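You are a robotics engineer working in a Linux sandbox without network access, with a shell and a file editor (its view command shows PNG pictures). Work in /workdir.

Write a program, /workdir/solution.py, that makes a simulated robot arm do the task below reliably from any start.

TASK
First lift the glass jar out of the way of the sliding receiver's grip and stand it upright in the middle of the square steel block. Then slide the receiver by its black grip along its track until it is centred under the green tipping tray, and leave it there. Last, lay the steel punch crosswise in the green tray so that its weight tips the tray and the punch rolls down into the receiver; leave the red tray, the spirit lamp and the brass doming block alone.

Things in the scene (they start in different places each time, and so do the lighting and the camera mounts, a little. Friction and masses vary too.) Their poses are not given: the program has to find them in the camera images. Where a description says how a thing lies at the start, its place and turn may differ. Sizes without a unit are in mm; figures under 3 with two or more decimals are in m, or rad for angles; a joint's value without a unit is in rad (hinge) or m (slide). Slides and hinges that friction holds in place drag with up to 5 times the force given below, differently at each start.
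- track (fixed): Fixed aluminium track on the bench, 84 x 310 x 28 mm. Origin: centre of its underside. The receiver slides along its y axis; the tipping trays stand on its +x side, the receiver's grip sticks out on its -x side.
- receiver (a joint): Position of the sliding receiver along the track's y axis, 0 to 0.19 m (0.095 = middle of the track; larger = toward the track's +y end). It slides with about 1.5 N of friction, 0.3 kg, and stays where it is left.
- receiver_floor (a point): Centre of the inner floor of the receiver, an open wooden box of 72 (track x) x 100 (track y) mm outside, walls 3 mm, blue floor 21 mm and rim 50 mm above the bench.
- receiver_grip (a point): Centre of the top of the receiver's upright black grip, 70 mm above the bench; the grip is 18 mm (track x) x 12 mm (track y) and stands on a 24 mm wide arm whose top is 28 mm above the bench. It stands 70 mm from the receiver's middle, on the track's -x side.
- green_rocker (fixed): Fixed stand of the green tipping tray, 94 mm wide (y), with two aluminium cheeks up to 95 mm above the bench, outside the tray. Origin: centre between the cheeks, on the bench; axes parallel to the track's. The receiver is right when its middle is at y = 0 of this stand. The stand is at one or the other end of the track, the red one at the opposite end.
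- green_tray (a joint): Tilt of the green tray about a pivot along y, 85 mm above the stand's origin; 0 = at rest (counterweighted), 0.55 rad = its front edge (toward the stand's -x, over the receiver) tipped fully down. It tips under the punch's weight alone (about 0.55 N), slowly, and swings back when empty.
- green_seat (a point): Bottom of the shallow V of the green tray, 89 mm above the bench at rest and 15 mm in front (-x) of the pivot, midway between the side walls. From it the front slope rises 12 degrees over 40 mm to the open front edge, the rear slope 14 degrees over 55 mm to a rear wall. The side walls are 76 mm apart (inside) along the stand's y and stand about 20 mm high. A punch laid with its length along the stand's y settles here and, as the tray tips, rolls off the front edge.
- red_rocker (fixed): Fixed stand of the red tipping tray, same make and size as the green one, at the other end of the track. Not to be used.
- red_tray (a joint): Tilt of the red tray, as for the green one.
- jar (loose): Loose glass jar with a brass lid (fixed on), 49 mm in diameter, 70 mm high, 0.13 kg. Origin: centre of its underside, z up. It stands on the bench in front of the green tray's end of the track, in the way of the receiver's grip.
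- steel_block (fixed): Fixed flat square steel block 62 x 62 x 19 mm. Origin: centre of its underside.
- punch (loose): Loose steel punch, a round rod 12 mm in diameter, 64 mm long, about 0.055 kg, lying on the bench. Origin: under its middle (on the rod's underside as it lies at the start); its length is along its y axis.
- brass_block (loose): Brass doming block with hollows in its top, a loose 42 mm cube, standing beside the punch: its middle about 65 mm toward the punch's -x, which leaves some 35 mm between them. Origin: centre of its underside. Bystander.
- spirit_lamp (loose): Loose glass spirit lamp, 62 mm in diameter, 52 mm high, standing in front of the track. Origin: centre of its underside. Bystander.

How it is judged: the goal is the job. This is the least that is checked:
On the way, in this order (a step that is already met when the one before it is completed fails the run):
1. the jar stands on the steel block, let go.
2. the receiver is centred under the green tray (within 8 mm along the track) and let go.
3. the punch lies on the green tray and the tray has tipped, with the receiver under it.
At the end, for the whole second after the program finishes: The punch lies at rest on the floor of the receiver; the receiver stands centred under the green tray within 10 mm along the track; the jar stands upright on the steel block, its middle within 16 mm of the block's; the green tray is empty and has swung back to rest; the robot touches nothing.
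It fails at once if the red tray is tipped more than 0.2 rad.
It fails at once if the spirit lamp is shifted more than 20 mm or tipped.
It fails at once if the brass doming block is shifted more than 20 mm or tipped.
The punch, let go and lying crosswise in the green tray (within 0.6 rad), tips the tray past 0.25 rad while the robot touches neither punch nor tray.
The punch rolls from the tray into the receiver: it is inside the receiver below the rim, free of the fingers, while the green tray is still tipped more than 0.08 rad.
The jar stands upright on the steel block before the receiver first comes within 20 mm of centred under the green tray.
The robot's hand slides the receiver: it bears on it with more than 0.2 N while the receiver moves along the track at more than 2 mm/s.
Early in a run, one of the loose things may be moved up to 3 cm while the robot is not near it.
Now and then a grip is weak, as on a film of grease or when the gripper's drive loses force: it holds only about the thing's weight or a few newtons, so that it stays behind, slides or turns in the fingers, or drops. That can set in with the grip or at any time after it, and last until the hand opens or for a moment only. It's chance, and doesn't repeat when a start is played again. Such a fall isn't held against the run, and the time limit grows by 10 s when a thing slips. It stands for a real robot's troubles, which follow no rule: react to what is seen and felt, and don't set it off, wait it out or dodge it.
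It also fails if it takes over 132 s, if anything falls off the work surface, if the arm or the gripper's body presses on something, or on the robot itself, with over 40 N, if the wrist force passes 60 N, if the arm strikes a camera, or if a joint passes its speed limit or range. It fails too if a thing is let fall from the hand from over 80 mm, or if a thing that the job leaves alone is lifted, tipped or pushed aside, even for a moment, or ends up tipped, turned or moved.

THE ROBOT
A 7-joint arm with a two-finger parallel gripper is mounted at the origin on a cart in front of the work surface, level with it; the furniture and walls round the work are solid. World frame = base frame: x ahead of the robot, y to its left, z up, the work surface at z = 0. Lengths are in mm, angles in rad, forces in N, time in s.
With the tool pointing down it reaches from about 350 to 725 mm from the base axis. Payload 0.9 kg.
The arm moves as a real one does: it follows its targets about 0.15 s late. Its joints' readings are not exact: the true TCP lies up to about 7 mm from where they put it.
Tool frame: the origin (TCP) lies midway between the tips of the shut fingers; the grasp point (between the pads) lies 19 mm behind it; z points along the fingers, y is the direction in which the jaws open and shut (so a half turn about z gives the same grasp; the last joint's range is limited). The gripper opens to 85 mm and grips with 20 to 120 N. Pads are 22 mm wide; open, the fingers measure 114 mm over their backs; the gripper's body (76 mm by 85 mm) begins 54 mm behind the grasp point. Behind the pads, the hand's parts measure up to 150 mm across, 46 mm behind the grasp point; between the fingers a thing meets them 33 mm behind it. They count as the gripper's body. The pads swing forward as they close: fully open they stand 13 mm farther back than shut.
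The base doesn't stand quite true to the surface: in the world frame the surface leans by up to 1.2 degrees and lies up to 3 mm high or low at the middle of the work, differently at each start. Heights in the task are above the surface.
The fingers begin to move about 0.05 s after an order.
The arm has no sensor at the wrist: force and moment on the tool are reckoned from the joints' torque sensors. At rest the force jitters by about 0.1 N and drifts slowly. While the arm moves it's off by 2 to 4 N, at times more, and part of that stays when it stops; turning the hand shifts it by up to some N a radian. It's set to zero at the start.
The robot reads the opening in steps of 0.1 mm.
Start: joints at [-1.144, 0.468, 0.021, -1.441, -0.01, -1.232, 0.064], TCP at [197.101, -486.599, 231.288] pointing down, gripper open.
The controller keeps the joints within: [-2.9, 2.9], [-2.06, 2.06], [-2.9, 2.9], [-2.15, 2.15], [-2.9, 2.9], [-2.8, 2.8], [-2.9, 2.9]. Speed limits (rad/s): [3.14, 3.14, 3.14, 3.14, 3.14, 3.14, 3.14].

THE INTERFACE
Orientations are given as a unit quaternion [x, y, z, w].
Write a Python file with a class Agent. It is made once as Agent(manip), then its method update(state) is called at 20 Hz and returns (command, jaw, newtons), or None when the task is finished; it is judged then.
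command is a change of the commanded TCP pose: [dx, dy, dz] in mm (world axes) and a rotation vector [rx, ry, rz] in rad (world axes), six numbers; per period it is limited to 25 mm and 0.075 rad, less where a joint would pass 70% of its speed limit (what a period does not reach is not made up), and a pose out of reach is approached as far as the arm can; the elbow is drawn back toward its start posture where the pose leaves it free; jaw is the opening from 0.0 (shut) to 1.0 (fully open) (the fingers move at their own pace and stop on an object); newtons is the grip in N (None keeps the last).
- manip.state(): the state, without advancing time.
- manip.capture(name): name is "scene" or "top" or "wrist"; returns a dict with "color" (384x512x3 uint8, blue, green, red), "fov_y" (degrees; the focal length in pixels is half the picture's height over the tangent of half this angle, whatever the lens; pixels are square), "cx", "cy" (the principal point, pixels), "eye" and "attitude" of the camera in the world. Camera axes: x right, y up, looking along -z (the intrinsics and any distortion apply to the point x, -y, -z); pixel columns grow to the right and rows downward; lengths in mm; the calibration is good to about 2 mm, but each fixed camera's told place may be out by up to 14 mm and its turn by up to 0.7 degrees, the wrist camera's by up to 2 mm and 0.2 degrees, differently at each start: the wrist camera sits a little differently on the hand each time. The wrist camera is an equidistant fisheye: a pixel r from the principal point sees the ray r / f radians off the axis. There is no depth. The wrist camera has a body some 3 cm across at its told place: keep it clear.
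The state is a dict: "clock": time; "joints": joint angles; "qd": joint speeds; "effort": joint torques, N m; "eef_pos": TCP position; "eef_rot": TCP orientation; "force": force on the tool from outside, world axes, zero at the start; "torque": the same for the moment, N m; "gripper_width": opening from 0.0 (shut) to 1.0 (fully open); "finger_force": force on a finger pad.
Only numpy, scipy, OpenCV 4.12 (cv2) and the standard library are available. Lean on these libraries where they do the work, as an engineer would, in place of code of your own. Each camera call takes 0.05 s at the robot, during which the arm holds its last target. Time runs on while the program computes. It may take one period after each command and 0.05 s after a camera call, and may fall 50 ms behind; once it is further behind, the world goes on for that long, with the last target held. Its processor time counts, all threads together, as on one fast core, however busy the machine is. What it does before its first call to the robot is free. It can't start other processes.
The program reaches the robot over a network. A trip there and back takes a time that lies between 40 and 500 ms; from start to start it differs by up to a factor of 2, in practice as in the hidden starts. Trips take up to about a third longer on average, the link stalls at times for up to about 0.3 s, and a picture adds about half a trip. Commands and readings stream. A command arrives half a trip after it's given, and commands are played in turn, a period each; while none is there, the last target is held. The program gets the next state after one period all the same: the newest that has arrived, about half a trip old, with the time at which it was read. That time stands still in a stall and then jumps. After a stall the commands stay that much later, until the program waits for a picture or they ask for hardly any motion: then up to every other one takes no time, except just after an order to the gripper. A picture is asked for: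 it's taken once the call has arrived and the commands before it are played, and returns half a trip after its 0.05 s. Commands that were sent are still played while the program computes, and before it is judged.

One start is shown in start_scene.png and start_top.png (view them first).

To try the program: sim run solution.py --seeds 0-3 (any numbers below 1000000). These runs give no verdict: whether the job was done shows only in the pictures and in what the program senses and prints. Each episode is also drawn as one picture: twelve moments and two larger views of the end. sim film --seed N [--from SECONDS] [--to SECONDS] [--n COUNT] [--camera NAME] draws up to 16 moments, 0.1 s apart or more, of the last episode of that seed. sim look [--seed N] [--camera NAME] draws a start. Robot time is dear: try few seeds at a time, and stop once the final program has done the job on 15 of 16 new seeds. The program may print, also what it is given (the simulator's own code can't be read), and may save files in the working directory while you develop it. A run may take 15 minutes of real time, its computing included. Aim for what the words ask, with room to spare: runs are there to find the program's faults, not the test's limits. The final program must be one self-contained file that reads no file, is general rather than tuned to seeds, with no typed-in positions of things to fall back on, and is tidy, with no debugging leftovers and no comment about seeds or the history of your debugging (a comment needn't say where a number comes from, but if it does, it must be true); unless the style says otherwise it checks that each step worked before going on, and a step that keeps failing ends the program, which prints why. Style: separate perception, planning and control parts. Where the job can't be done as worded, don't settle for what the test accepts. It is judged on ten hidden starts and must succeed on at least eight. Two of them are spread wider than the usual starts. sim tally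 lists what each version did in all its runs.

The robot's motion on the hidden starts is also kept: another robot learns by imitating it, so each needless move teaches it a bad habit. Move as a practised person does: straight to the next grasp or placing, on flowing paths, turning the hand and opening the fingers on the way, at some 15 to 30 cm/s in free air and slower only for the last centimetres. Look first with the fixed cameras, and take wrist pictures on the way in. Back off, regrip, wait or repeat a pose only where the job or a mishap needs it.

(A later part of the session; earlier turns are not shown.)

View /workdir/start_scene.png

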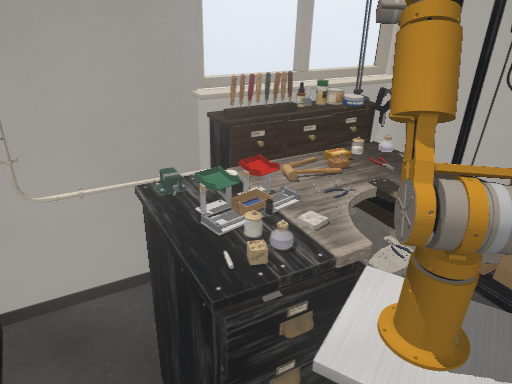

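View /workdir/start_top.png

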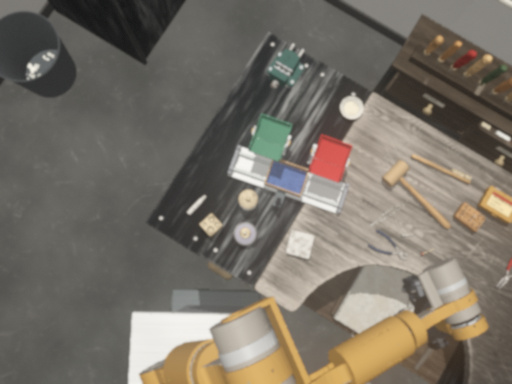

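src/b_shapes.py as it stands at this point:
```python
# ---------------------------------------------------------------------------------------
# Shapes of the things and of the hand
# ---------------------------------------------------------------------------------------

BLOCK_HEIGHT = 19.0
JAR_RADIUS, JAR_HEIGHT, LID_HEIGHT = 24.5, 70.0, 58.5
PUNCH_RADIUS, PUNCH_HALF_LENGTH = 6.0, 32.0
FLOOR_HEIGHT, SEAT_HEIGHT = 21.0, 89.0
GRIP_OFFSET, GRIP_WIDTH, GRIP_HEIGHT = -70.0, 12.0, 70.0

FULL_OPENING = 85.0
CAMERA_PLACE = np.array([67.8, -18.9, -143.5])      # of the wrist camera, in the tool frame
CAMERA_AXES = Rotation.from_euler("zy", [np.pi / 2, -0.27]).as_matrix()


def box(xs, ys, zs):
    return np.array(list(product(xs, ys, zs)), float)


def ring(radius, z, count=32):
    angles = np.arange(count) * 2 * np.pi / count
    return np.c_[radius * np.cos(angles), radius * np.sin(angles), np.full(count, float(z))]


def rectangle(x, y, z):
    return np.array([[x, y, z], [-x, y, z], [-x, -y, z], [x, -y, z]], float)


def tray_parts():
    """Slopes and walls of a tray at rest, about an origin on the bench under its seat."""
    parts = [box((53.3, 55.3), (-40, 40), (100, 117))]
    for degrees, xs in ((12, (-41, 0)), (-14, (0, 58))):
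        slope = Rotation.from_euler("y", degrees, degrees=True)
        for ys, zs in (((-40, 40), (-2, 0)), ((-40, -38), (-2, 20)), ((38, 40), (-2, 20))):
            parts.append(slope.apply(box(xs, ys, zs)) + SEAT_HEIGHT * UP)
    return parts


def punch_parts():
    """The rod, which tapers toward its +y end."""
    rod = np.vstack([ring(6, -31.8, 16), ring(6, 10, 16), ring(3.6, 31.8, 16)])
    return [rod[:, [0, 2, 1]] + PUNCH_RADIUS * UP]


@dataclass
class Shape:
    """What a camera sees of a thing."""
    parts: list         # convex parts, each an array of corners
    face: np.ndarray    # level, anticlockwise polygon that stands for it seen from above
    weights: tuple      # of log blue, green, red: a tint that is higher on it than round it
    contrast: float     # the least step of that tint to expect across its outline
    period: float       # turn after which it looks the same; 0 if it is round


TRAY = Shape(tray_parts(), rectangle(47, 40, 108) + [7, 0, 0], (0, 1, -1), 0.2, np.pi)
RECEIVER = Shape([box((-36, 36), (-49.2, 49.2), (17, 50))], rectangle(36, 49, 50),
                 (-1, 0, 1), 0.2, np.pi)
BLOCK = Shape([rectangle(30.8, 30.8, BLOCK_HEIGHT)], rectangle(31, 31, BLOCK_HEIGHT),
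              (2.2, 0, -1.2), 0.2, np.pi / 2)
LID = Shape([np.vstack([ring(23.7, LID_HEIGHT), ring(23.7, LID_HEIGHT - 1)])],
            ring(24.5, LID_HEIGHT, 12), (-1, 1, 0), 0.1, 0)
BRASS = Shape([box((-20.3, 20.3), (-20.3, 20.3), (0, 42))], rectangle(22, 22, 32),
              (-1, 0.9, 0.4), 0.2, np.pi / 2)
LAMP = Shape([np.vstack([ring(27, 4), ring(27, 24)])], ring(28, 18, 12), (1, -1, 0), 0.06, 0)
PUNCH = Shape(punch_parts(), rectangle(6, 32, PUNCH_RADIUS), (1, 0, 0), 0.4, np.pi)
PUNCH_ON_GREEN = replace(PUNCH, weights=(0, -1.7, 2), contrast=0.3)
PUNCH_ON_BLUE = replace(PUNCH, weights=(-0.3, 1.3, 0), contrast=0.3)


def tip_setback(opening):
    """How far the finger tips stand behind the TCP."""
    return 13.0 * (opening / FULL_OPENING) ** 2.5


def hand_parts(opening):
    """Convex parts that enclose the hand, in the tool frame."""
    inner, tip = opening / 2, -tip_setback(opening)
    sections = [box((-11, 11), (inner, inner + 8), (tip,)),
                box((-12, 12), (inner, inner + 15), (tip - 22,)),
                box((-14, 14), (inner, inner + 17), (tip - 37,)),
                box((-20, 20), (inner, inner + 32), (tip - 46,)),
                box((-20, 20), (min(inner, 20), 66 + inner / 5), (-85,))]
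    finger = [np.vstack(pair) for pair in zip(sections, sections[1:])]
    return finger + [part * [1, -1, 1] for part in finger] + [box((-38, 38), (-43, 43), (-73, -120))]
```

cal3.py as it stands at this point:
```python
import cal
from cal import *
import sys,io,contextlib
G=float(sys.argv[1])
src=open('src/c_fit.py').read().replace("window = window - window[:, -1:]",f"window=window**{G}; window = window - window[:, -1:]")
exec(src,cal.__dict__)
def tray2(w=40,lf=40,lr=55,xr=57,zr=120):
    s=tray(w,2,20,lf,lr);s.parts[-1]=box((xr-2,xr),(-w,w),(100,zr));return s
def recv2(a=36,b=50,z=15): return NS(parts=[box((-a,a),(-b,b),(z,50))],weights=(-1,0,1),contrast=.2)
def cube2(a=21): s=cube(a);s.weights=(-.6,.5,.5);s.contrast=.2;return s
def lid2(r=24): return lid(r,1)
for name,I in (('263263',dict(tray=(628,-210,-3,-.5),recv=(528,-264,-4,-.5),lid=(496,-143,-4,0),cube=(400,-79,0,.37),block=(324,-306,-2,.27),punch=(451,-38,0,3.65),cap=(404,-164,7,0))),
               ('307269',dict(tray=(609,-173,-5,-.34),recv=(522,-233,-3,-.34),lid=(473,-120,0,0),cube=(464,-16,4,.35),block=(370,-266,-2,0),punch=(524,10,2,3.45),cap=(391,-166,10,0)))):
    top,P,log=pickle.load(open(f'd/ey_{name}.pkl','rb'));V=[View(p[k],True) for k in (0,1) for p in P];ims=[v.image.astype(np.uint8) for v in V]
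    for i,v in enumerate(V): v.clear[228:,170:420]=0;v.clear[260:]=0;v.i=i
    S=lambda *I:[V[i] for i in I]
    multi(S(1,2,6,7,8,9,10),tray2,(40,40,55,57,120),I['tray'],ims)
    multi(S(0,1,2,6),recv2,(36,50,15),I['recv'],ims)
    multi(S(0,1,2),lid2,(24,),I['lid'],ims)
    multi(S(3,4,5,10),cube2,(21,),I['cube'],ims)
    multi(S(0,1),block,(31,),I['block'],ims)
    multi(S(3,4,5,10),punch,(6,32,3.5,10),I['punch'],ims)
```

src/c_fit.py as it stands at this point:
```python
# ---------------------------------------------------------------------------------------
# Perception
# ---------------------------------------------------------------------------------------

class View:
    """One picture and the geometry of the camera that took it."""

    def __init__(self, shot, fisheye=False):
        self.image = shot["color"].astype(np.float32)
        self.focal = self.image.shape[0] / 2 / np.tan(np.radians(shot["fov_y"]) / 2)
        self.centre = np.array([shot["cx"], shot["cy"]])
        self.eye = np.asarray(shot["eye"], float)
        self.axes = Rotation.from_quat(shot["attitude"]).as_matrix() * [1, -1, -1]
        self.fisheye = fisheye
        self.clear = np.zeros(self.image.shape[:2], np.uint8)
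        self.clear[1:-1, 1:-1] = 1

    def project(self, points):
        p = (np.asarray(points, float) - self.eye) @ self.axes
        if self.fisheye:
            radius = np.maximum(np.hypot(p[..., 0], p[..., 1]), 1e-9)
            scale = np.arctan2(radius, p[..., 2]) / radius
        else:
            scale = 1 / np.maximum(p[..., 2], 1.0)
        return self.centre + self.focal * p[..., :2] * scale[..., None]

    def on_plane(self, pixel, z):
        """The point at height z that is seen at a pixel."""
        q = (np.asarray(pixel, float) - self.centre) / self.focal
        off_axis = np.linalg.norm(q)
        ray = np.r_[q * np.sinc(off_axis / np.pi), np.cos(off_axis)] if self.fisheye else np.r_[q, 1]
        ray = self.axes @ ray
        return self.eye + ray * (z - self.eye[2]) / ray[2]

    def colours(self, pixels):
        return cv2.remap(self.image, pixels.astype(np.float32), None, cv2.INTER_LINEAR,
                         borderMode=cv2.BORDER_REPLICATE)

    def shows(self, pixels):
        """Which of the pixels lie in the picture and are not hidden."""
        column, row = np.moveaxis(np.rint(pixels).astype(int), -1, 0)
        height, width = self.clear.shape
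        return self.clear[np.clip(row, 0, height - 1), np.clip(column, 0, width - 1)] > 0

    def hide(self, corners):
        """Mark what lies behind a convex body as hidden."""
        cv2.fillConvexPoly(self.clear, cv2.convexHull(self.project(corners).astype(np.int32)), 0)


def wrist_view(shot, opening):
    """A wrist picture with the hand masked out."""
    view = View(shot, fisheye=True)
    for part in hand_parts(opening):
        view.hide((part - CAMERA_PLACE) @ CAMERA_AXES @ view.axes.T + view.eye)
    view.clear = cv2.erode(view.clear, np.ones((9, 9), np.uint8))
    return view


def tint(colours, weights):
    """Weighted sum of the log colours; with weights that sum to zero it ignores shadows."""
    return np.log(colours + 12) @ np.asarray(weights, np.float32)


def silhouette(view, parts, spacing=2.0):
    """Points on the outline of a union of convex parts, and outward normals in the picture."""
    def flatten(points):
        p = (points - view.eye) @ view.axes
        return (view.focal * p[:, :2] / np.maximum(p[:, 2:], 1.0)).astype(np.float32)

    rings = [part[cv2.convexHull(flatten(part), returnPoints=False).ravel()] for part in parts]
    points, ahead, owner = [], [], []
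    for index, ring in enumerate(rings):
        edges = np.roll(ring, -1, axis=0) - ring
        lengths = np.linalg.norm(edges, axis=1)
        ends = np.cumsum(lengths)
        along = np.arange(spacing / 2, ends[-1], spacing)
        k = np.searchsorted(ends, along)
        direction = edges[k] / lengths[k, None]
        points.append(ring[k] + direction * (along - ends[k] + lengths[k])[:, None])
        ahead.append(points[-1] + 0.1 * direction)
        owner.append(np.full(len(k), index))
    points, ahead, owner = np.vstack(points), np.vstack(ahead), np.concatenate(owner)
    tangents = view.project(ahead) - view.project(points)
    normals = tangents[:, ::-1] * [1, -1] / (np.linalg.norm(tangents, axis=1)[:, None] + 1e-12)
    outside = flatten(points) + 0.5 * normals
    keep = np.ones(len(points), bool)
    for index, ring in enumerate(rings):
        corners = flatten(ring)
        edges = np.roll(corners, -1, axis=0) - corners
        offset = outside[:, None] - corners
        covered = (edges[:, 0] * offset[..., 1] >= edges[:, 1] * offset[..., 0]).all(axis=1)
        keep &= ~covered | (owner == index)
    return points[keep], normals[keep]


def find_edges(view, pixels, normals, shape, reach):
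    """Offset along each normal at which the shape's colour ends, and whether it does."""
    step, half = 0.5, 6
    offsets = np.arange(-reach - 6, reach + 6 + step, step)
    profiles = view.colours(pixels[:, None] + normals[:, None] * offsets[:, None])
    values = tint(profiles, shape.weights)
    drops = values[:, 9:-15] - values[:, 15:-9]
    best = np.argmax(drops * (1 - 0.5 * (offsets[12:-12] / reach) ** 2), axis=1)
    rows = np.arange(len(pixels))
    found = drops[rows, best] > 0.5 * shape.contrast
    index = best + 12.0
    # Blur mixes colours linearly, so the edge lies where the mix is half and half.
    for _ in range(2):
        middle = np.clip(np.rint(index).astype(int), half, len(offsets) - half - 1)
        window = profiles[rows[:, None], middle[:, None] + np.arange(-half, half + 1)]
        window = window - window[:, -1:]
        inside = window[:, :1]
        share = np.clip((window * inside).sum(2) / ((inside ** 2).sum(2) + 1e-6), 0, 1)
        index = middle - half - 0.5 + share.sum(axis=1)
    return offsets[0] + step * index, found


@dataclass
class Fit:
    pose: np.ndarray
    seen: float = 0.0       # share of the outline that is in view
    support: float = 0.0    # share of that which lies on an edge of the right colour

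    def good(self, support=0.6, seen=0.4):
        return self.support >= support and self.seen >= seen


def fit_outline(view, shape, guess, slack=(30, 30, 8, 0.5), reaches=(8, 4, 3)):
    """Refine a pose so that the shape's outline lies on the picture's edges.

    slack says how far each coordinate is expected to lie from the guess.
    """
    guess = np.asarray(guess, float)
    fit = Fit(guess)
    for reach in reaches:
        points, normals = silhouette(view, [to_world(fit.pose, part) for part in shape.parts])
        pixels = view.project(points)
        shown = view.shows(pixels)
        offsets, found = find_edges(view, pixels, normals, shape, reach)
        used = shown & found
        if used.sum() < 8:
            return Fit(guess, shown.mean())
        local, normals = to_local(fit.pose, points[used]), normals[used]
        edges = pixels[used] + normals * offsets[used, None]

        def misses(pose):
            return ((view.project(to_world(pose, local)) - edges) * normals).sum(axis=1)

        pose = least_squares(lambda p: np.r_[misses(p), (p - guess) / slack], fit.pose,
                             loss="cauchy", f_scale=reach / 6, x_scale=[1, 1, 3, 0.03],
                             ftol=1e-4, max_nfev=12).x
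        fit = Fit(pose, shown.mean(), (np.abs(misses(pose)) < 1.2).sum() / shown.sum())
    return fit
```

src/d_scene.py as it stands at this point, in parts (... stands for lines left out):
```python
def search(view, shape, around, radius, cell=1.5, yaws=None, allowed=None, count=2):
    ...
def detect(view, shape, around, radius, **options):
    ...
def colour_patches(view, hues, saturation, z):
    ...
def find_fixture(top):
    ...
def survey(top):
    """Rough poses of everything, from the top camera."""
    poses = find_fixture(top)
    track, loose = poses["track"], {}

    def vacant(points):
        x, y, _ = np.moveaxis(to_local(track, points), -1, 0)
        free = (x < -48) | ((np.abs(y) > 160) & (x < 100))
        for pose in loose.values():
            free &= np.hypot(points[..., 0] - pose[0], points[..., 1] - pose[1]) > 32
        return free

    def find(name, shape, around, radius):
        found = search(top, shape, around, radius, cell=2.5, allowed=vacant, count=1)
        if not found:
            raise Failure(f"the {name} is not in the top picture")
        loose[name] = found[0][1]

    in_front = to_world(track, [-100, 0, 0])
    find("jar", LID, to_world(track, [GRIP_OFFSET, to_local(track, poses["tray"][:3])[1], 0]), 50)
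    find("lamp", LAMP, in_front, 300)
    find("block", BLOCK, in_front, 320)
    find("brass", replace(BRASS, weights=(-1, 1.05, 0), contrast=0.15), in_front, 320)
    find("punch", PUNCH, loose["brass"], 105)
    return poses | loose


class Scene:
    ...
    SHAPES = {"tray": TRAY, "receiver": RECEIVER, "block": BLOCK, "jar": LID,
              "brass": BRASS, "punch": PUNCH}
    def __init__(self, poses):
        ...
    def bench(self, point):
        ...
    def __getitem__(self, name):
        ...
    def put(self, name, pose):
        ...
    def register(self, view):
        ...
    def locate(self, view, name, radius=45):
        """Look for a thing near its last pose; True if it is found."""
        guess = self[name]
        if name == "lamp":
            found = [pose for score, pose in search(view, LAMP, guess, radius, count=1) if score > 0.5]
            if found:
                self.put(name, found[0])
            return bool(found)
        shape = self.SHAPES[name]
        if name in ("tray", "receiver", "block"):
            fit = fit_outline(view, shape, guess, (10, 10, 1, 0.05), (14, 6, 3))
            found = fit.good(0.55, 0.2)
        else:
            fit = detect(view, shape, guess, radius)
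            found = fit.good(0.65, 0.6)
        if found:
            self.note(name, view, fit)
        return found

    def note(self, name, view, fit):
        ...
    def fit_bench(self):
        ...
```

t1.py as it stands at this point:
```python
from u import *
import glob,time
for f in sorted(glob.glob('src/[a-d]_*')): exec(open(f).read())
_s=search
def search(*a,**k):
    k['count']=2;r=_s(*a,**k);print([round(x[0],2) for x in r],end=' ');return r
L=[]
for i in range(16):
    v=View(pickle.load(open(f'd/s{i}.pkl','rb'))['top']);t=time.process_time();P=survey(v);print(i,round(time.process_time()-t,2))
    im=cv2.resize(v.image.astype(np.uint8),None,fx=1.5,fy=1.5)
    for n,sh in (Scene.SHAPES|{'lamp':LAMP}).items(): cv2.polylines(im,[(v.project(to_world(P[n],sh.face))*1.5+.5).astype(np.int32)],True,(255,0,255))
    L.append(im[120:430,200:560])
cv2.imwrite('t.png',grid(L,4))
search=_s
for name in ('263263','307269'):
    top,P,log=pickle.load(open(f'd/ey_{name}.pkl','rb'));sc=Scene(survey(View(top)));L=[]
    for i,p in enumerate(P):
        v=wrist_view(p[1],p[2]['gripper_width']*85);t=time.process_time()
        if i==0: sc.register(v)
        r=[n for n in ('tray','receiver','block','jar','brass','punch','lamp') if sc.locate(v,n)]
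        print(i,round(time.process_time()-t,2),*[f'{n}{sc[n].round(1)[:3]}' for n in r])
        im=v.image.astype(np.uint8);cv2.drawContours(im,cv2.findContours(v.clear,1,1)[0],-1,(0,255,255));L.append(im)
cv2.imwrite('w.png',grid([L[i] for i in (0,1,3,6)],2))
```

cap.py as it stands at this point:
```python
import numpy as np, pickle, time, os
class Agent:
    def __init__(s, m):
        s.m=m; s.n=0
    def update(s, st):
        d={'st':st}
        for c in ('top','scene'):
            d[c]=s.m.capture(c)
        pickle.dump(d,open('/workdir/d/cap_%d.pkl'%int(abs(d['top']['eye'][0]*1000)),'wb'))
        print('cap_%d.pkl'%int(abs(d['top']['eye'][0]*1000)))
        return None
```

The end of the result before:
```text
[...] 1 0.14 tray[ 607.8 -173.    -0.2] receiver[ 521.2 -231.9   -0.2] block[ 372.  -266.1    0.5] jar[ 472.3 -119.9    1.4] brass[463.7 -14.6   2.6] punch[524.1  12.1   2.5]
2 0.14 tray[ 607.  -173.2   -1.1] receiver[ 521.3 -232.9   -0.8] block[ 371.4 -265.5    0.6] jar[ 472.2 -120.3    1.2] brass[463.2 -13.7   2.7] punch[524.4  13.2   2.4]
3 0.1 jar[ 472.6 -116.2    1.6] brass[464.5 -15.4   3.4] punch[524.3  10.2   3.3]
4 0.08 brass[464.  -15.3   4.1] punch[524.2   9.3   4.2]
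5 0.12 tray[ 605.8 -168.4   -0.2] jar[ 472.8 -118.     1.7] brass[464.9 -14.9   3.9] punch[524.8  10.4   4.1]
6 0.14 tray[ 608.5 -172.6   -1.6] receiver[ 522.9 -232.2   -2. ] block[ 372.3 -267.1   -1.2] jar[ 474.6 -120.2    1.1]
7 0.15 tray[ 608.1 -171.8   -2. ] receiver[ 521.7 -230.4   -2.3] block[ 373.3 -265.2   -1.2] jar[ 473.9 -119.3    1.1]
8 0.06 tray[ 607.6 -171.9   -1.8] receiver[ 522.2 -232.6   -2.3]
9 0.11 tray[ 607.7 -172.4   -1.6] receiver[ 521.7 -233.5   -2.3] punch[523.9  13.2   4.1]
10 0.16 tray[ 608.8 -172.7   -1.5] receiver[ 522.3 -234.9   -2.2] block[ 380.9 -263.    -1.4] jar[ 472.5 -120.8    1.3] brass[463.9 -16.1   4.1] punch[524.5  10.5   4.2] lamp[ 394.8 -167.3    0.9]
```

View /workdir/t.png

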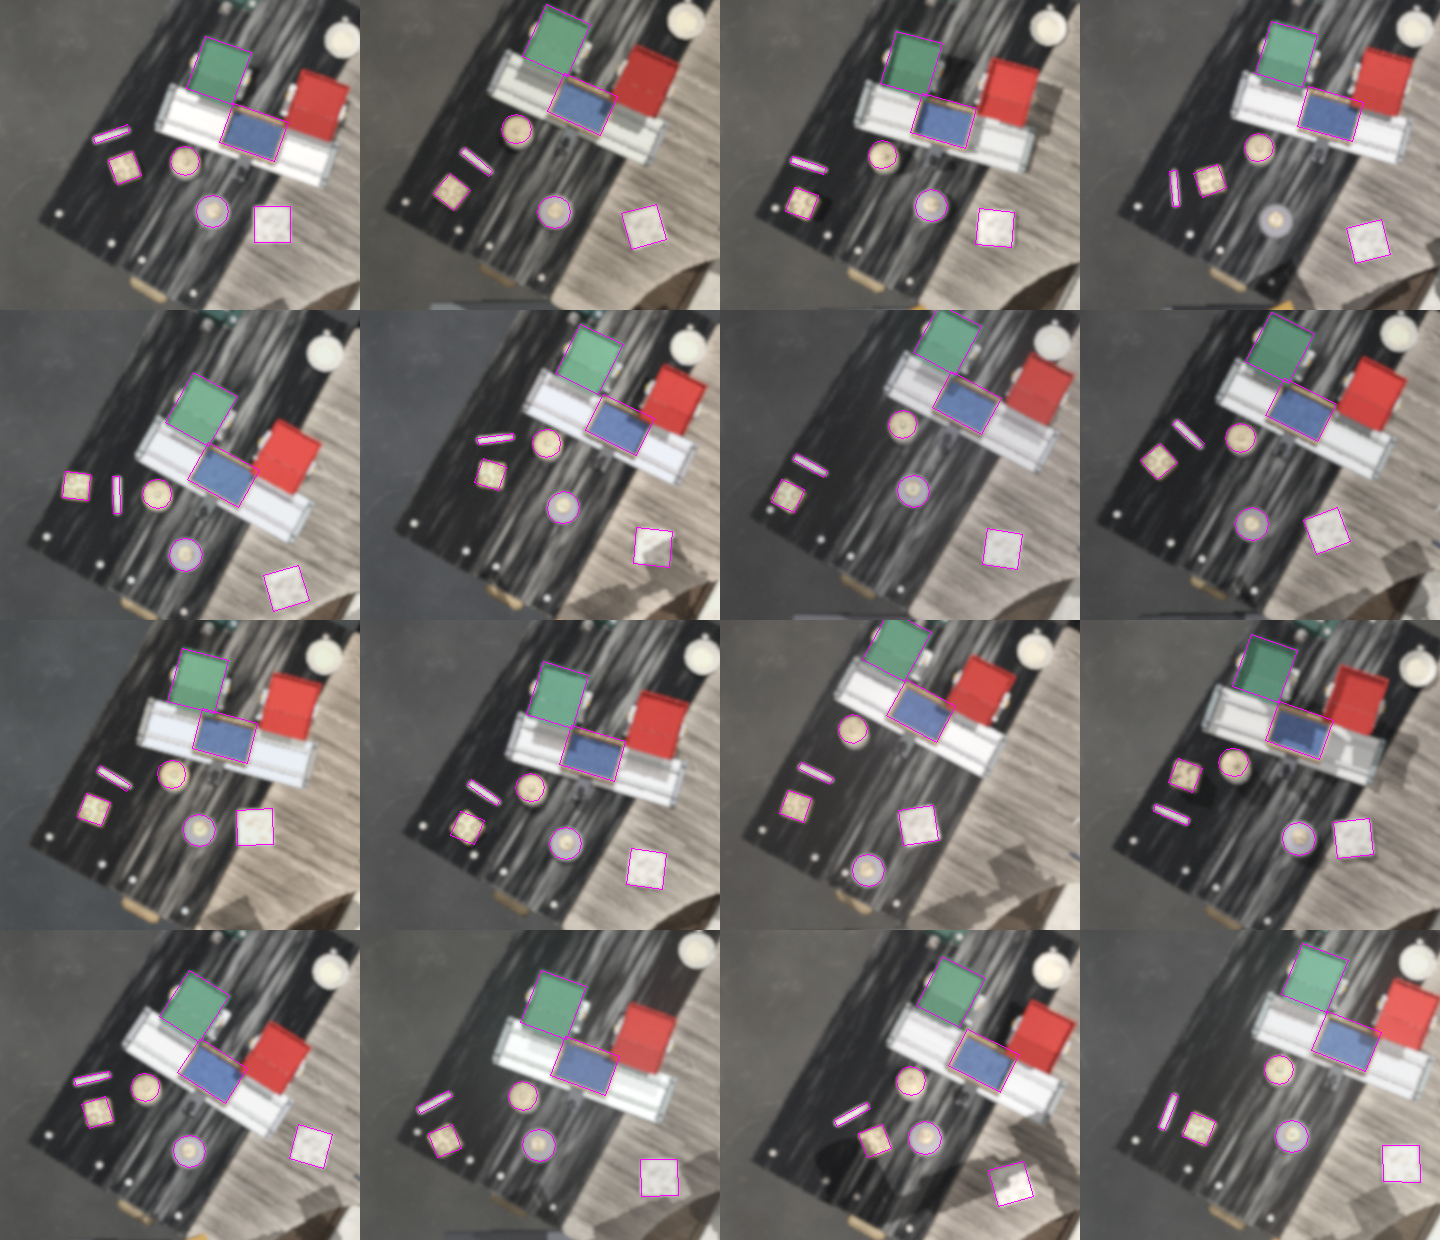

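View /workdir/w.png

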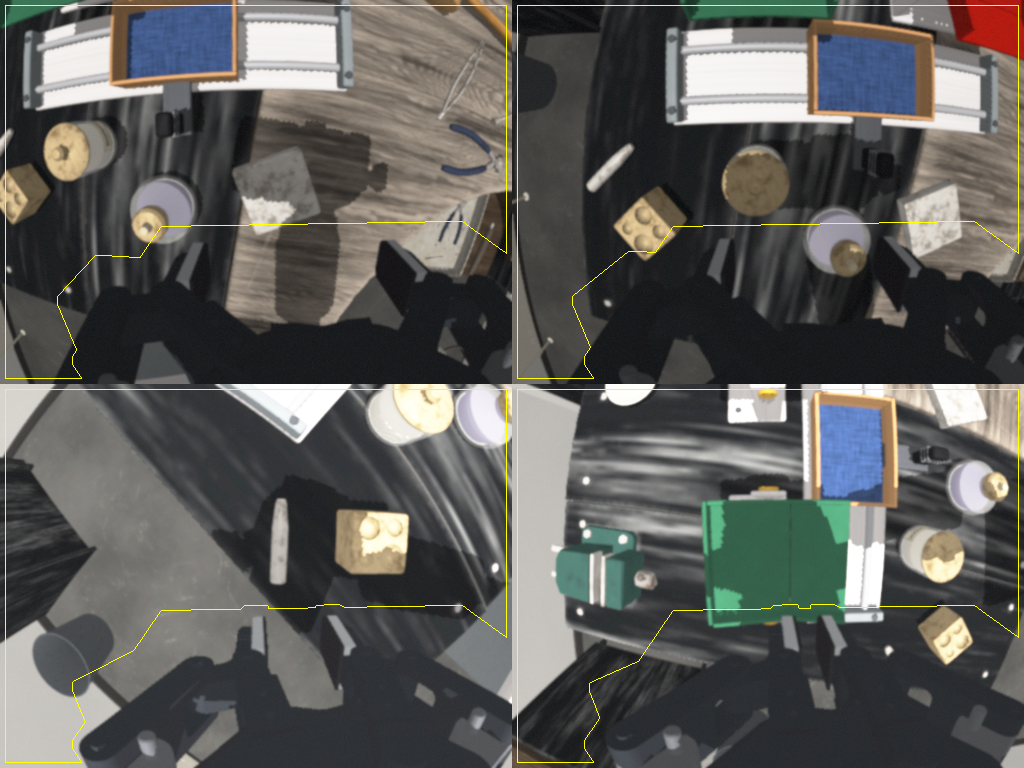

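```bash
cd /workdir; python3 - <<'E'
def sub(p,a,b):
    s=open(p).read();assert a in s,a;open(p,'w').write(s.replace(a,b))
sub('src/b_shapes.py',"box((-20, 20), (inner, inner + 32)","box((-15, 15), (inner, inner + 32)")
sub('src/b_shapes.py',"box((-20, 20), (min(inner, 20), 66","box((-20, 20), (inner / 2, 66")
sub('src/b_shapes.py','''def hand_parts(opening):
    """Convex parts that enclose the hand, in the tool frame."""''','''def finger_parts(opening):
    """Convex parts that enclose the fingers and their links, in the tool frame."""''')
sub('src/b_shapes.py'," + [box((-38, 38), (-43, 43), (-73, -120))]","")
sub('src/c_fit.py',"in hand_parts(opening):","in finger_parts(opening) + [box((-20, 20), (-43, 43), (-85,))]:")
sub('src/c_fit.py',"np.ones((9, 9)","np.ones((7, 7)")
s=open('src/d_scene.py').read()
a=s.index("    def find(name, shape, around");b=s.index("    return poses | loose")
s=s[:a]+'''    def find(name, shape, around, radius, yellowness):
        for score, pose in search(top, shape, around, radius, cell=2.5, allowed=vacant, count=8):
            colours = top.colours(top.project(to_world(pose, shape.face * [0.65, 0.65, 1]))[None])
            if score > 0.5 and yellowness[0] < np.median(tint(colours, (-1, 1, 0))) < yellowness[1]:
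                loose[name] = pose
                return
        raise Failure(f"the {name} is not in the top picture")

    # This picture is too blurred for edges of hue alone, so brightness counts as well.
    brassy = {"weights": (-2, 3, 0), "contrast": 0.35}
    in_front = to_world(track, [-100, 0, 0])
    by_green = to_world(track, [GRIP_OFFSET, to_local(track, poses["tray"][:3])[1], 0])
    find("jar", replace(LID, **brassy), by_green, 45, (0.08, 0.6))
    find("block", BLOCK, in_front, 320, (-0.12, 0.18))
    find("brass", replace(BRASS, **brassy), in_front, 320, (0.1, 0.6))
    find("lamp", replace(LAMP, weights=(4, -3, 0), contrast=0.3), in_front, 320, (-0.4, 0.04))
    find("punch", PUNCH, loose["brass"], 105, (-0.12, 0.18))
'''+s[b:]
s=s.replace("if score > 0.5]","if score > 0.6]")
open('src/d_scene.py','w').write(s)
sub('src/b_shapes.py',"LAMP = Shape([np.vstack([ring(27, 4), ring(27, 24)])], ring(28, 18, 12), (1, -1, 0), 0.06, 0)","LAMP = Shape([ring(29, 18)], ring(29, 18, 12), (4, -3, 0), 0.3, 0)")
sub('src/d_scene.py',"replace(LAMP, weights=(4, -3, 0), contrast=0.3)","LAMP")
sub('src/d_scene.py',"search(view, LAMP, guess, radius, count=1)","search(view, LAMP, guess, radius, cell=3)")
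sub('t1.py',"k['count']=2;r=_s(*a,**k);print([round(x[0],2) for x in r],end=' ')","r=_s(*a,**k);print(' '.join('%.2f/%.2f'%(x[0],np.median(tint(a[0].colours(a[0].project(to_world(x[1],a[1].face*[.65,.65,1]))[None]),(-1,1,0)))) for x in r[:2]),end=' | ')")
sub('t1.py',"f'{n}{sc[n].round(1)[:3]}' for n in r","f'{n}{sc[n].round(1)[:3]}' for n in r if n in('lamp','block','punch')")
E
python3 t1.py
cat > src/e_plan.py <<'E'
# ---------------------------------------------------------------------------------------
# Planning
# ---------------------------------------------------------------------------------------

PERIOD = 0.05
SPEED, ACCELERATION, TURN_RATE = 260.0, 800.0, 1.2
LANDING_SPEED = 35.0


def pointing_down(yaw):
    """The tool pointing down with its x axis, and so the camera, toward yaw."""
    return Rotation.from_euler("xz", [np.pi, yaw])


def at_height(point, z):
    return np.array([point[0], point[1], z])


def track_pose(scene):
    """The track's axes, with their origin under the receiver's middle."""
    return np.r_[scene["receiver"][:3], (scene["receiver"][3] + scene["tray"][3]) / 2]


@dataclass
class Obstacle:
    """An upright prism on the bench: a rectangle of given half sizes, grown by a radius."""
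    pose: np.ndarray
    half: tuple
    radius: float
    height: float

    def gap_beside(self, points):
        beyond = np.abs(to_local(self.pose, points)[..., :2]) - self.half
        return (np.linalg.norm(np.maximum(beyond, 0), axis=-1)
                + np.minimum(beyond.max(axis=-1), 0) - self.radius)

    def gap(self, points):
        return np.maximum(self.gap_beside(points), points[..., 2] - self.top)

    @property
    def top(self):
        return self.pose[2] + self.height


def obstacles(scene, without):
    receiver, tray, red = track_pose(scene), scene["tray"], scene["red tray"]
    middle = to_local(receiver, (tray[:3] + red[:3]) / 2)[1]
    on_block = flat_distance(scene["jar"], scene["block"]) < 31

    def shifted(pose, x, y=0):
        return np.r_[to_world(pose, [x, y, 0]), pose[3]]

    things = {
        "track": Obstacle(shifted(receiver, 0, middle), (42, 158), 0, 28),
        "receiver": Obstacle(receiver, (36, 50), 0, 50),
        "grip": Obstacle(shifted(receiver, GRIP_OFFSET), (10, 8), 0, GRIP_HEIGHT),
        "grip arm": Obstacle(shifted(receiver, -58), (23, 12), 0, 28),
        "tray": Obstacle(shifted(tray, 7), (49, 47), 0, 122),
        "red tray": Obstacle(shifted(red, 7), (53, 51), 0, 122),
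        "block": Obstacle(scene["block"], (31, 31), 0, BLOCK_HEIGHT),
        "jar": Obstacle(scene["jar"], (0, 0), JAR_RADIUS, JAR_HEIGHT + BLOCK_HEIGHT * on_block),
        "lamp": Obstacle(scene["lamp"], (0, 0), 33, 46),
        "lamp cap": Obstacle(scene["lamp"], (0, 0), 17, 68),
        "brass": Obstacle(scene["brass"], (21, 21), 0, 42),
        "punch": Obstacle(scene["punch"], (6, 32), 0, 12),
    }
    return {name: thing for name, thing in things.items() if name not in without}


@dataclass
class Grasp:
    position: np.ndarray
    rotation: Rotation
    opening: float
    cost: float = 0.0
    clearance: float = 0.0


def best_grasp(grasps, things, comfort):
    """The cheapest grasp, where every mm of clearance short of comfort costs 1."""
    surfaces = {}
    for grasp in grasps:
        if grasp.opening not in surfaces:
            # Each part has four corners at either end: join them, and fill in across.
            ends = np.array(finger_parts(grasp.opening)).reshape(-1, 2, 4, 3)
            edges = np.linspace(ends[:, 0], ends[:, 1], 7).reshape(-1, 3)
            surfaces[grasp.opening] = np.vstack([
                edges, edges * [0, 1, 1], box((-38, 0, 38), (-43, 0, 43), (-73, -120)),
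                box((-18, 18), (-18, 18), (-18, 18)) + CAMERA_PLACE])
        points = grasp.rotation.apply(surfaces[grasp.opening]) + grasp.position
        grasp.clearance = min(thing.gap(points).min() for thing in things.values())
    return min(grasps, key=lambda grasp: grasp.cost + max(0, comfort - grasp.clearance))


def plan_jar_grasp(scene, base):
    """Round the upper part of a jar that stands at base, the jaws along the track if there is room."""
    yaw = track_pose(scene)[3]
    grasps = [Grasp(base + 27 * UP, pointing_down(yaw + turn), opening, 3 * abs(turn) + (72 - opening) / 5)
              for turn in np.radians(np.arange(-90, 91, 15)) for opening in (72, 62)]
    return best_grasp(grasps, obstacles(scene, {"jar"}), comfort=8)


def plan_punch_grasp(scene, yaw):
    """Across the punch's middle, the finger tips just clear of the bench."""
    punch = scene["punch"]
    rotation = pointing_down(nearest_turn(punch[3] + np.pi / 2, yaw))
    grasps = [Grasp(to_world(punch, [aside * (opening / 2 - 8), along, 0.5]), rotation, opening,
                    abs(aside) + abs(along) / 4 + (26 - opening) / 4)
              for aside in (-1, 0, 1) for along in (-10, 0, 6) for opening in (26, 21)]
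    return best_grasp(grasps, obstacles(scene, {"punch"}), comfort=5)


def plan_carry(things, start, goal, radius, hang):
    """Waypoints that take a load up from start, past the things and to above goal.

    The load reaches radius out from the TCP and hang below it.  The route bends aside
    rather than pass over the lamp or the brass block.
    """
    across = np.cross(UP, goal - start) / (flat_distance(start, goal) + 1e-6)
    routes = []
    for bend in (0, -20, 20, -40, 40, -60, 60):
        corners = [start, (start + goal) / 2 + bend * across, goal]
        points = rounded_path([at_height(corner, 0) for corner in corners])
        height, cost = max(start[2], goal[2]) + 35, 0.5 * abs(bend)
        for name, thing in things.items():
            if thing.gap_beside(points).min() < radius + 8:
                delicate = name in ("lamp", "lamp cap", "brass", "red tray")
                height = max(height, thing.top + hang + (30 if delicate else 15))
                cost += 25 if delicate else 8
        routes.append((cost + height, [at_height(corner, height) for corner in corners]))
    return min(routes, key=lambda route: route[0])[1]


def rounded_path(waypoints):
    """Closely spaced points along the waypoints, with the corners rounded off."""
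    corners = [waypoints[0]]
    for point in waypoints[1:-1]:
        if min(np.linalg.norm(point - corners[-1]), np.linalg.norm(point - waypoints[-1])) > 1:
            corners.append(point)
    corners.append(waypoints[-1])
    points, u = [corners[0]], np.linspace(0, 1, 40)[:, None]
    for before, corner, after in zip(corners, corners[1:], corners[2:]):
        enter, leave = (corner + leg * min(0.5, 30 / np.linalg.norm(leg))
                        for leg in (before - corner, after - corner))
        points.extend((1 - u) ** 2 * enter + 2 * u * (1 - u) * corner + u ** 2 * leave)
    points = np.array(points + [corners[-1]])
    along = np.r_[0, np.cumsum(np.linalg.norm(np.diff(points, axis=0), axis=1))]
    return resample(np.linspace(0, along[-1], max(20, int(along[-1]))), along, points)


def resample(new, old, points):
    return np.column_stack([np.interp(new, old, column) for column in points.T])


def trajectory(waypoints, rotations, speed, leaving, landing, turn_between):
    """One pose per period along a path.

    leaving and landing slow the first and last centimetres; the hand turns between the
    given distances from the path's start and from its end.
    """
    points = rounded_path(waypoints)
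    step = max(np.linalg.norm(np.diff(points, axis=0), axis=1).mean(), 1e-3)
    along = step * np.arange(len(points))
    first, last = min(turn_between[0], 0.4 * along[-1]), max(along[-1] - turn_between[1], 0.6 * along[-1])
    phase = np.clip((along - first) / (last - first), 0, 1)
    turned = np.cumsum(np.clip(5 * np.minimum(phase, 1 - phase), 0, 1))
    turned /= turned[-1]
    angle = (rotations[1] * rotations[0].inv()).magnitude()
    curvature = np.r_[0, np.linalg.norm(np.diff(points, 2, axis=0), axis=1), 0] / step ** 2
    limit = np.minimum(speed, np.sqrt(ACCELERATION / (curvature + 1e-9)))
    limit = np.minimum(limit, TURN_RATE * step / (angle * np.gradient(turned) + 1e-9))
    if leaving:
        limit = np.minimum(limit, 2 * LANDING_SPEED + 6 * along)
    if landing:
        limit = np.minimum(limit, LANDING_SPEED + 4 * along[::-1])
    limit[[0, -1]] = 0
    gain = 2 * ACCELERATION * along
    squared = np.minimum(np.minimum.accumulate(limit ** 2 - gain) + gain,
                         np.minimum.accumulate((limit ** 2 + gain)[::-1])[::-1] - gain)
    speeds = np.sqrt(np.maximum(squared, 0))
    times = np.r_[0, np.cumsum(2 * step / (speeds[1:] + speeds[:-1]))]
    ticks = np.interp(np.arange(-PERIOD, times[-1] + 3 * PERIOD, PERIOD), times, along)
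    ticks = np.convolve(ticks, [0.25, 0.5, 0.25], "valid")
    turning = Slerp([0, 1], Rotation.concatenate(rotations))
    return zip(resample(ticks, along, points), turning(np.clip(np.interp(ticks, along, turned), 0, 1)))


E
cat > src/f_control.py <<'E'
# ---------------------------------------------------------------------------------------
# Control: motions are generators that yield one command per period
# ---------------------------------------------------------------------------------------

FORCE_LIMIT = 25.0
JAW_SPEED = 100.0
ARM_LAG = 0.15


class Slipped(Failure):
    """The fingers have closed further than the thing they held allows."""


class Arm:
    def __init__(self, manip):
        self.manip = manip
        self.state = manip.state()
        self.position = np.array(self.state["eef_pos"], float)
        self.rotation = Rotation.from_quat(self.state["eef_rot"])
        self.opening, self.newtons = FULL_OPENING, 20.0
        self.held = None        # name and least width of the thing in the fingers
        self.trail = deque(maxlen=30)

    @property
    def width(self):
        return self.state["gripper_width"] * FULL_OPENING

    @property
    def yaw(self):
        x_axis = self.rotation.apply([1, 0, 0])
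        return np.arctan2(x_axis[1], x_axis[0])

    def command(self, position, rotation):
        change = np.r_[position - self.position, (rotation * self.rotation.inv()).as_rotvec()]
        self.position, self.rotation = position, rotation
        return change, self.opening / FULL_OPENING, self.newtons

    def wait(self, seconds):
        for _ in range(round(seconds / PERIOD)):
            yield self.command(self.position, self.rotation)

    def move(self, waypoints, rotation=None, opening=None, speed=SPEED,
             leaving=0.0, landing=0.0):
        """Follow a path, watching the force on the tool and the thing in the fingers.

        leaving and landing are the lengths at its ends that are close to things: there the
        hand keeps its turn and opening, and it slows toward the very end.
        """
        start, force = self.position, np.array(self.state["force"])
        poses = list(trajectory([start, *waypoints], [self.rotation, self.rotation if rotation is None else rotation],
                                speed, leaving, landing, (leaving, landing)))
        for index, pose in enumerate(poses):
            if opening is not None and np.linalg.norm(pose[0] - start) >= leaving:
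                self.opening = opening
            self.trail.append((self.position, self.rotation))
            yield self.command(*pose)
            if np.linalg.norm(self.state["force"] - force) > FORCE_LIMIT < np.linalg.norm(self.state["force"]) + 8:
                yield from self.back_off()
                raise Failure("the hand ran into something")
            if self.held and self.width < self.held[1]:
                yield from self.brake(poses[index:])
                raise Slipped(f"the {self.held[0]} slipped from the fingers")
        if opening is not None:
            self.opening = opening

    def brake(self, poses):
        """Come to rest along the next stretch of a path."""
        points = np.array([position for position, _ in poses])
        for position in resample(np.cumsum([0.8, 0.6, 0.4, 0.2]), np.arange(len(points)), points):
            yield self.command(position, self.rotation)

    def back_off(self):
        """Retrace the commands to just before the place where the arm got stuck."""
        stuck = self.state["eef_pos"]
        index = np.argmin([np.linalg.norm(position - stuck) for position, _ in self.trail])
        for pose in list(self.trail)[max(0, index - 2):][::-1]:
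            yield self.command(*pose)
        self.trail.clear()
        yield from self.wait(0.6)

    def grip(self, name, width, newtons):
        travel = self.opening - width
        self.opening, self.newtons, self.held = 0.0, newtons, (name, 0.8 * width)
        yield from self.wait(travel / JAW_SPEED + 0.15)

    def release(self, opening):
        yield from self.wait(ARM_LAG)
        self.opening, self.held = opening, None
        yield from self.wait(0.15)

    def look(self):
        return wrist_view(self.manip.capture("wrist"), self.width if self.held else self.opening)


E
cat > src/g_job.py <<'E'
# ---------------------------------------------------------------------------------------
# The job
# ---------------------------------------------------------------------------------------

ATTEMPTS = 4


class Job:
    def __init__(self, arm):
        self.arm = arm
        self.scene = None

    def run(self):
        try:
            for step in (self.find_things, self.move_jar, self.slide_receiver, self.tip_punch):
                yield from self.persist(step)
            print("Done: the jar is on the block and the punch lies in the receiver.")
        except Failure as failure:
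            print(f"Stopped: {failure}.")

    def persist(self, step):
        for attempt in range(1, ATTEMPTS + 1):
            try:
                return (yield from step())
            except Failure as failure:
                print(f"{step.__name__}, attempt {attempt}: {failure}.")
                yield from self.withdraw()
        raise Failure(f"{step.__name__} failed {ATTEMPTS} times")

    def withdraw(self):
        arm = self.arm
        if arm.held:
            yield from arm.release(min(arm.width + 14, FULL_OPENING))
        if arm.position[2] < 110:
            yield from arm.move([at_height(arm.position, 110)], leaving=30)

    def observe(self, *names):
        view = self.arm.look()
        return view, {name for name in names if self.scene.locate(view, name)}

    def find_things(self):
        """Survey the bench from the top, then look at the steel block on the way to the jar."""
        arm = self.arm
        scene = self.scene = Scene(survey(View(arm.manip.capture("top"))))
        block, jar, yaw = scene["block"][:3], scene["jar"][:3], track_pose(scene)[3]
        spot = block + 45 * (jar - block) / flat_distance(jar, block) - 30 * heading(yaw)
        yield from arm.move([spot + 140 * UP], pointing_down(yaw))
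        view = arm.look()
        scene.register(view)
        for name in ("receiver", "jar", "lamp", "brass"):
            scene.locate(view, name)

    def move_jar(self):
        arm, scene = self.arm, self.scene
        jar = scene["jar"][:3]
        back = at_height(arm.position - jar, 0)
        yield from arm.move([jar + back * min(1, 20 / np.linalg.norm(back)) + 115 * UP], opening=72)
        _, seen = self.observe("receiver", "tray", "jar", "lamp", "brass", "punch", "block")
        if "jar" not in seen:
            raise Failure("the jar is not in view")
        base = scene["jar"][:3]
        grasp = plan_jar_grasp(scene, base)
        yield from arm.move([grasp.position + 65 * UP, grasp.position], grasp.rotation, grasp.opening, landing=50)
        yield from arm.grip("jar", 2 * JAR_RADIUS, 40)
        hang = grasp.position - base
        top = scene["block"][:3] + BLOCK_HEIGHT * UP
        route = plan_carry(obstacles(scene, {"jar"}), arm.position, top + hang, JAR_RADIUS, hang[2])
        yield from arm.move(route + [top + hang + 32 * UP], leaving=60)
        view = arm.look()
        tool = view.eye - CAMERA_PLACE @ CAMERA_AXES @ view.axes.T
        fit = fit_outline(view, LID, np.r_[tool - hang, 0], (5, 5, 15, 1), (16, 6, 3))
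        print("jar in hand", fit.pose[:3] - tool + hang, fit, arm.width)
        yield from arm.move([top + hang + 1.0 * UP], landing=30)
        yield from arm.release(68)
        scene.put("jar", scene["block"])
        yield from arm.move([top + 75 * UP, top + 100 * UP], leaving=50)
        fit = detect(arm.look(), LID, np.r_[top, 0], 30)
        print("jar on block", fit.pose[:3] - top, fit)

    def slide_receiver(self):
        arm, scene = self.arm, self.scene
        track = track_pose(scene)
        grip = to_world(track, [GRIP_OFFSET, 0, 46])
        yield from arm.move([at_height(grip, grip[2] + 62), grip], pointing_down(track[3]), 34, landing=35)
        yield from arm.grip("grip", GRIP_WIDTH, 20)
        for _ in range(3):
            track = track_pose(scene)
            offset = to_local(track, scene["tray"][:3])[1]
            print("offset", offset, arm.width, arm.state["force"])
            if abs(offset) < 3:
                break
            goal = to_world(track, [0, offset, 0])
            goal[2] = scene.bench(goal)
            yield from arm.move([arm.position + goal - track[:3]], speed=120, leaving=10, landing=10)
            scene.put("receiver", np.r_[goal, track[3]])
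            _, seen = self.observe("receiver", "tray")
        yield from arm.release(30)

    def tip_punch(self):
        arm, scene = self.arm, self.scene
        punch, track = scene["punch"], track_pose(scene)
        yaw = nearest_turn(punch[3] + np.pi / 2, track[3])
        spot = punch[:3] - 32 * heading(yaw) + 85 * UP
        yield from arm.move([at_height(arm.position, track[2] + 100), spot], pointing_down(yaw), 26, leaving=32)
        _, seen = self.observe("punch", "brass", "lamp")
        if "punch" not in seen:
            raise Failure("the punch is not in view")
        grasp = plan_punch_grasp(scene, yaw)
        print(grasp.position, grasp.opening, grasp.cost, grasp.clearance)
        yield from arm.move([grasp.position + 62 * UP, grasp.position], grasp.rotation, grasp.opening, landing=45)
        yield from arm.wait(0.1)
        yield from arm.grip("punch", 2 * PUNCH_RADIUS, 40)
        tray = scene["tray"]
        yaw = nearest_turn(tray[3] + np.pi / 2, yaw)
        above = tray[:3] + 145 * UP
        back = at_height(arm.position - above, 0)
        back /= np.linalg.norm(back)
        yield from arm.move([arm.position + 80 * UP, above + 85 * back, above], pointing_down(yaw), leaving=50)
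        view, seen = self.observe("tray")
        print("width", arm.width)
        tray = scene["tray"]
        seat = tray[:3] + SEAT_HEIGHT * UP
        yield from arm.move([seat + 35 * UP, seat + 5 * UP], pointing_down(nearest_turn(tray[3] + np.pi / 2, yaw)), landing=25)
        yield from arm.release(21)
        yield from arm.move([seat + 55 * UP, to_world(tray, [-45, 0, 155]) - 15 * heading(yaw)])
        for _ in range(6):
            view = arm.look()
            floor = scene["receiver"] + [0, 0, FLOOR_HEIGHT, 0]
            fit = detect(view, PUNCH_ON_BLUE, floor, 36)
            print("in receiver", to_local(floor, fit.pose[:3]), fit)
            yield from arm.wait(0.05)


class Agent:
    def __init__(self, manip):
        self.arm = Arm(manip)
        self.commands = Job(self.arm).run()

    def update(self, state):
        self.arm.state = state
        return next(self.commands, None)
E
cat > dbg_tail.py <<'E'


import pickle as _pk
np.set_printoptions(precision=2,suppress=True,linewidth=160)
_A=Agent
_loc=Scene.note
VERB=False
def _note(s,name,view,fit):
    old=s[name];_loc(s,name,view,fit)
    d=flat_distance(old,s[name])
    if VERB or (d>9 and name!='block'): print('   ',name,s[name],'fitz %.1f seen %.2f sup %.2f moved %.1f'%(fit.pose[2],fit.seen,fit.support,d))
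Scene.note=_note
class _M:
    def __init__(s,m): s.m=m;s.pics=[];s.a=None
    def state(s): return s.m.state()
    def capture(s,n):
        d=s.m.capture(n);s.pics.append((n,d,s.m.state()))
        if VERB: print('pic',len(s.pics)-1,n,s.m.state()['clock'])
        return d
class Agent(_A):
    def __init__(s,m):
        s.mm=_M(m);s.log=[];_A.__init__(s,s.mm)
    def update(s,st):
        try: r=_A.update(s,st)
        except Exception:
            import traceback;print(traceback.format_exc());r=None
        s.log.append((st,s.arm.position,s.arm.opening))
        if r is None:
            f='run_%d.pkl'%int(s.mm.pics[0][1]['eye'][0]*1000);_pk.dump((s.mm.pics,s.log),open('/workdir/d/'+f,'wb'));print(f)
        return r
E
cat > go.sh <<'E'
#!/bin/bash
# usage: go.sh seeds [extra dev file]
cd /workdir; cat src/*.py > solution.py; cat solution.py dbg_tail.py $2 > dev.py
sim run dev.py --seeds $1 > o.txt
python3 - <<'P'
import re,os
seed=None
for l in open('o.txt'):
    m=re.match(r'seed (\d+):',l)
    if m: seed=m[1]
    m=re.search(r'run_\d+.pkl',l)
    if m: os.rename('d/'+m[0],f'd/r{seed}.pkl')
    else: print(l.replace('(forces smoothed over 0.04 s; joint_speed as a share of its limit)',''),end='')
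P
E
chmod +x go.sh; echo "VERB=True" > verb.py
```

```text
0.95/0.13 0.45/0.13 | 0.96/0.03 0.78/-0.00 | 1.00/0.15 0.65/-0.00 | 0.98/-0.02 0.40/-0.01 | 0.96/0.03 0.61/0.02 | 0 0.21
0.96/0.17 0.51/0.16 | 0.96/0.05 0.71/0.02 | 0.99/0.18 0.69/0.03 | 0.99/-0.01 0.45/0.00 | 0.96/0.05 0.62/0.05 | 1 0.22
0.95/0.15 0.52/0.15 | 0.97/0.03 0.71/0.01 | 0.99/0.16 0.70/-0.00 | 0.98/-0.02 0.48/-0.03 | 0.97/0.03 0.59/0.02 | 2 0.21
0.97/0.13 0.56/0.13 | 0.97/0.02 0.67/-0.02 | 0.99/0.14 0.72/-0.02 | 0.98/-0.04 0.44/0.03 | 0.98/0.02 0.63/0.00 | 3 0.21
0.99/0.14 0.51/0.14 | 0.95/0.03 0.69/-0.02 | 0.99/0.15 0.67/-0.02 | 1.00/-0.05 0.41/0.05 | 0.96/0.03 0.59/0.03 | 4 0.22
0.96/0.15 0.46/0.15 | 0.98/0.04 0.59/-0.01 | 0.99/0.15 0.68/0.15 | 0.97/-0.04 0.48/0.05 | 0.97/0.04 0.68/0.03 | 5 0.2
0.97/0.13 0.52/0.12 | 0.97/0.01 0.68/-0.03 | 0.99/0.15 0.64/-0.06 | 0.98/-0.07 0.43/-0.06 | 0.98/0.01 0.58/-0.01 | 6 0.23
0.96/0.14 0.56/0.15 | 0.97/0.02 0.72/-0.01 | 0.99/0.16 0.68/0.16 | 0.98/-0.03 0.40/0.05 | 0.97/0.03 0.72/0.02 | 7 0.23
0.95/0.16 0.46/0.16 | 0.98/0.05 0.76/0.02 | 1.00/0.18 0.61/0.17 | 0.98/-0.02 0.40/0.09 | 0.97/0.05 0.61/0.03 | 8 0.22
0.97/0.14 0.51/0.14 | 0.98/0.03 0.69/-0.00 | 0.99/0.15 0.69/-0.03 | 0.99/-0.04 0.44/0.01 | 0.97/0.03 0.63/0.02 | 9 0.18
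0.91/0.14 0.54/0.13 | 0.99/0.03 0.78/0.01 | 0.99/0.16 0.63/-0.01 | 0.98/-0.03 0.33/0.01 | 0.97/0.04 0.60/0.03 | 10 0.19
0.96/0.14 0.52/0.13 | 0.99/0.02 0.70/-0.01 | 0.99/0.15 0.67/-0.02 | 0.99/-0.05 0.32/0.00 | 0.96/0.02 0.58/0.02 | 11 0.2
0.96/0.13 0.56/0.14 | 0.99/0.02 0.70/-0.01 | 0.99/0.15 0.66/0.14 | 0.99/-0.05 0.58/0.04 | 0.98/0.02 0.66/0.02 | 12 0.16
0.95/0.13 0.53/0.13 | 0.95/0.03 0.67/0.01 | 0.98/0.15 0.67/0.00 | 0.97/-0.03 0.39/0.00 | 0.98/0.03 0.63/0.02 | 13 0.18
0.90/0.14 0.46/0.13 | 0.98/0.03 0.66/0.00 | 0.99/0.15 0.68/-0.00 | 0.97/-0.03 0.44/0.04 | 0.98/0.03 0.66/0.03 | 14 0.16
0.94/0.13 0.48/0.13 | 0.95/0.02 0.68/-0.01 | 0.98/0.15 0.62/-0.02 | 0.98/-0.04 0.47/0.04 | 0.96/0.02 0.59/0.01 | 15 0.19
0 0.12 block[ 324.8 -306.5   -2.2] punch[452.6 -31.8  -3.1]
1 0.18 block[ 324.  -306.3   -2.9]
2 0.18 block[ 324.2 -306.3   -3.1]
3 0.09 punch[449.7 -38.6  -3. ]
4 0.07 punch[449.3 -38.7  -2.7]
5 0.12 punch[450.4 -37.4  -3.1] lamp[ 401.7 -170.    -3.1]
6 0.14 punch[449.9 -35.3  -3.1] lamp[ 410.7 -167.    -3. ]
7 0.14 punch[450.  -35.7  -3.2] lamp[ 398.7 -164.    -2.9]
8 0.07
9 0.07
10 0.14 punch[449.2 -36.9  -2.9] lamp[ 410.7 -164.    -2.8]
0 0.19 block[ 372.  -266.9    1.1] lamp[ 388.3 -161.3    2.1]
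1 0.13 block[ 370.9 -266.5   -0.7] punch[524.1  11.5   3.5] lamp[ 385.3 -167.3    1. ]
2 0.12 block[ 370.8 -266.    -0.5] punch[524.4  12.7   3.1]
3 0.1 punch[524.4  10.2   3.7] lamp[ 391.3 -161.3    1.1]
4 0.09 punch[524.2   9.3   4.5]
5 0.13 punch[524.8  10.4   4.3]
6 0.2 block[ 371.8 -267.2   -1.7] lamp[ 400.3 -167.3    0.6]
7 0.19 block[ 373.  -265.3   -1.7]
8 0.14 punch[523.7  12.2   4.3]
9 0.14 punch[524.   12.9   4.5]
10 0.14 block[ 382.3 -263.2   -2.1] punch[524.7  10.2   4.6] lamp[ 397.3 -164.3    0.6]
```

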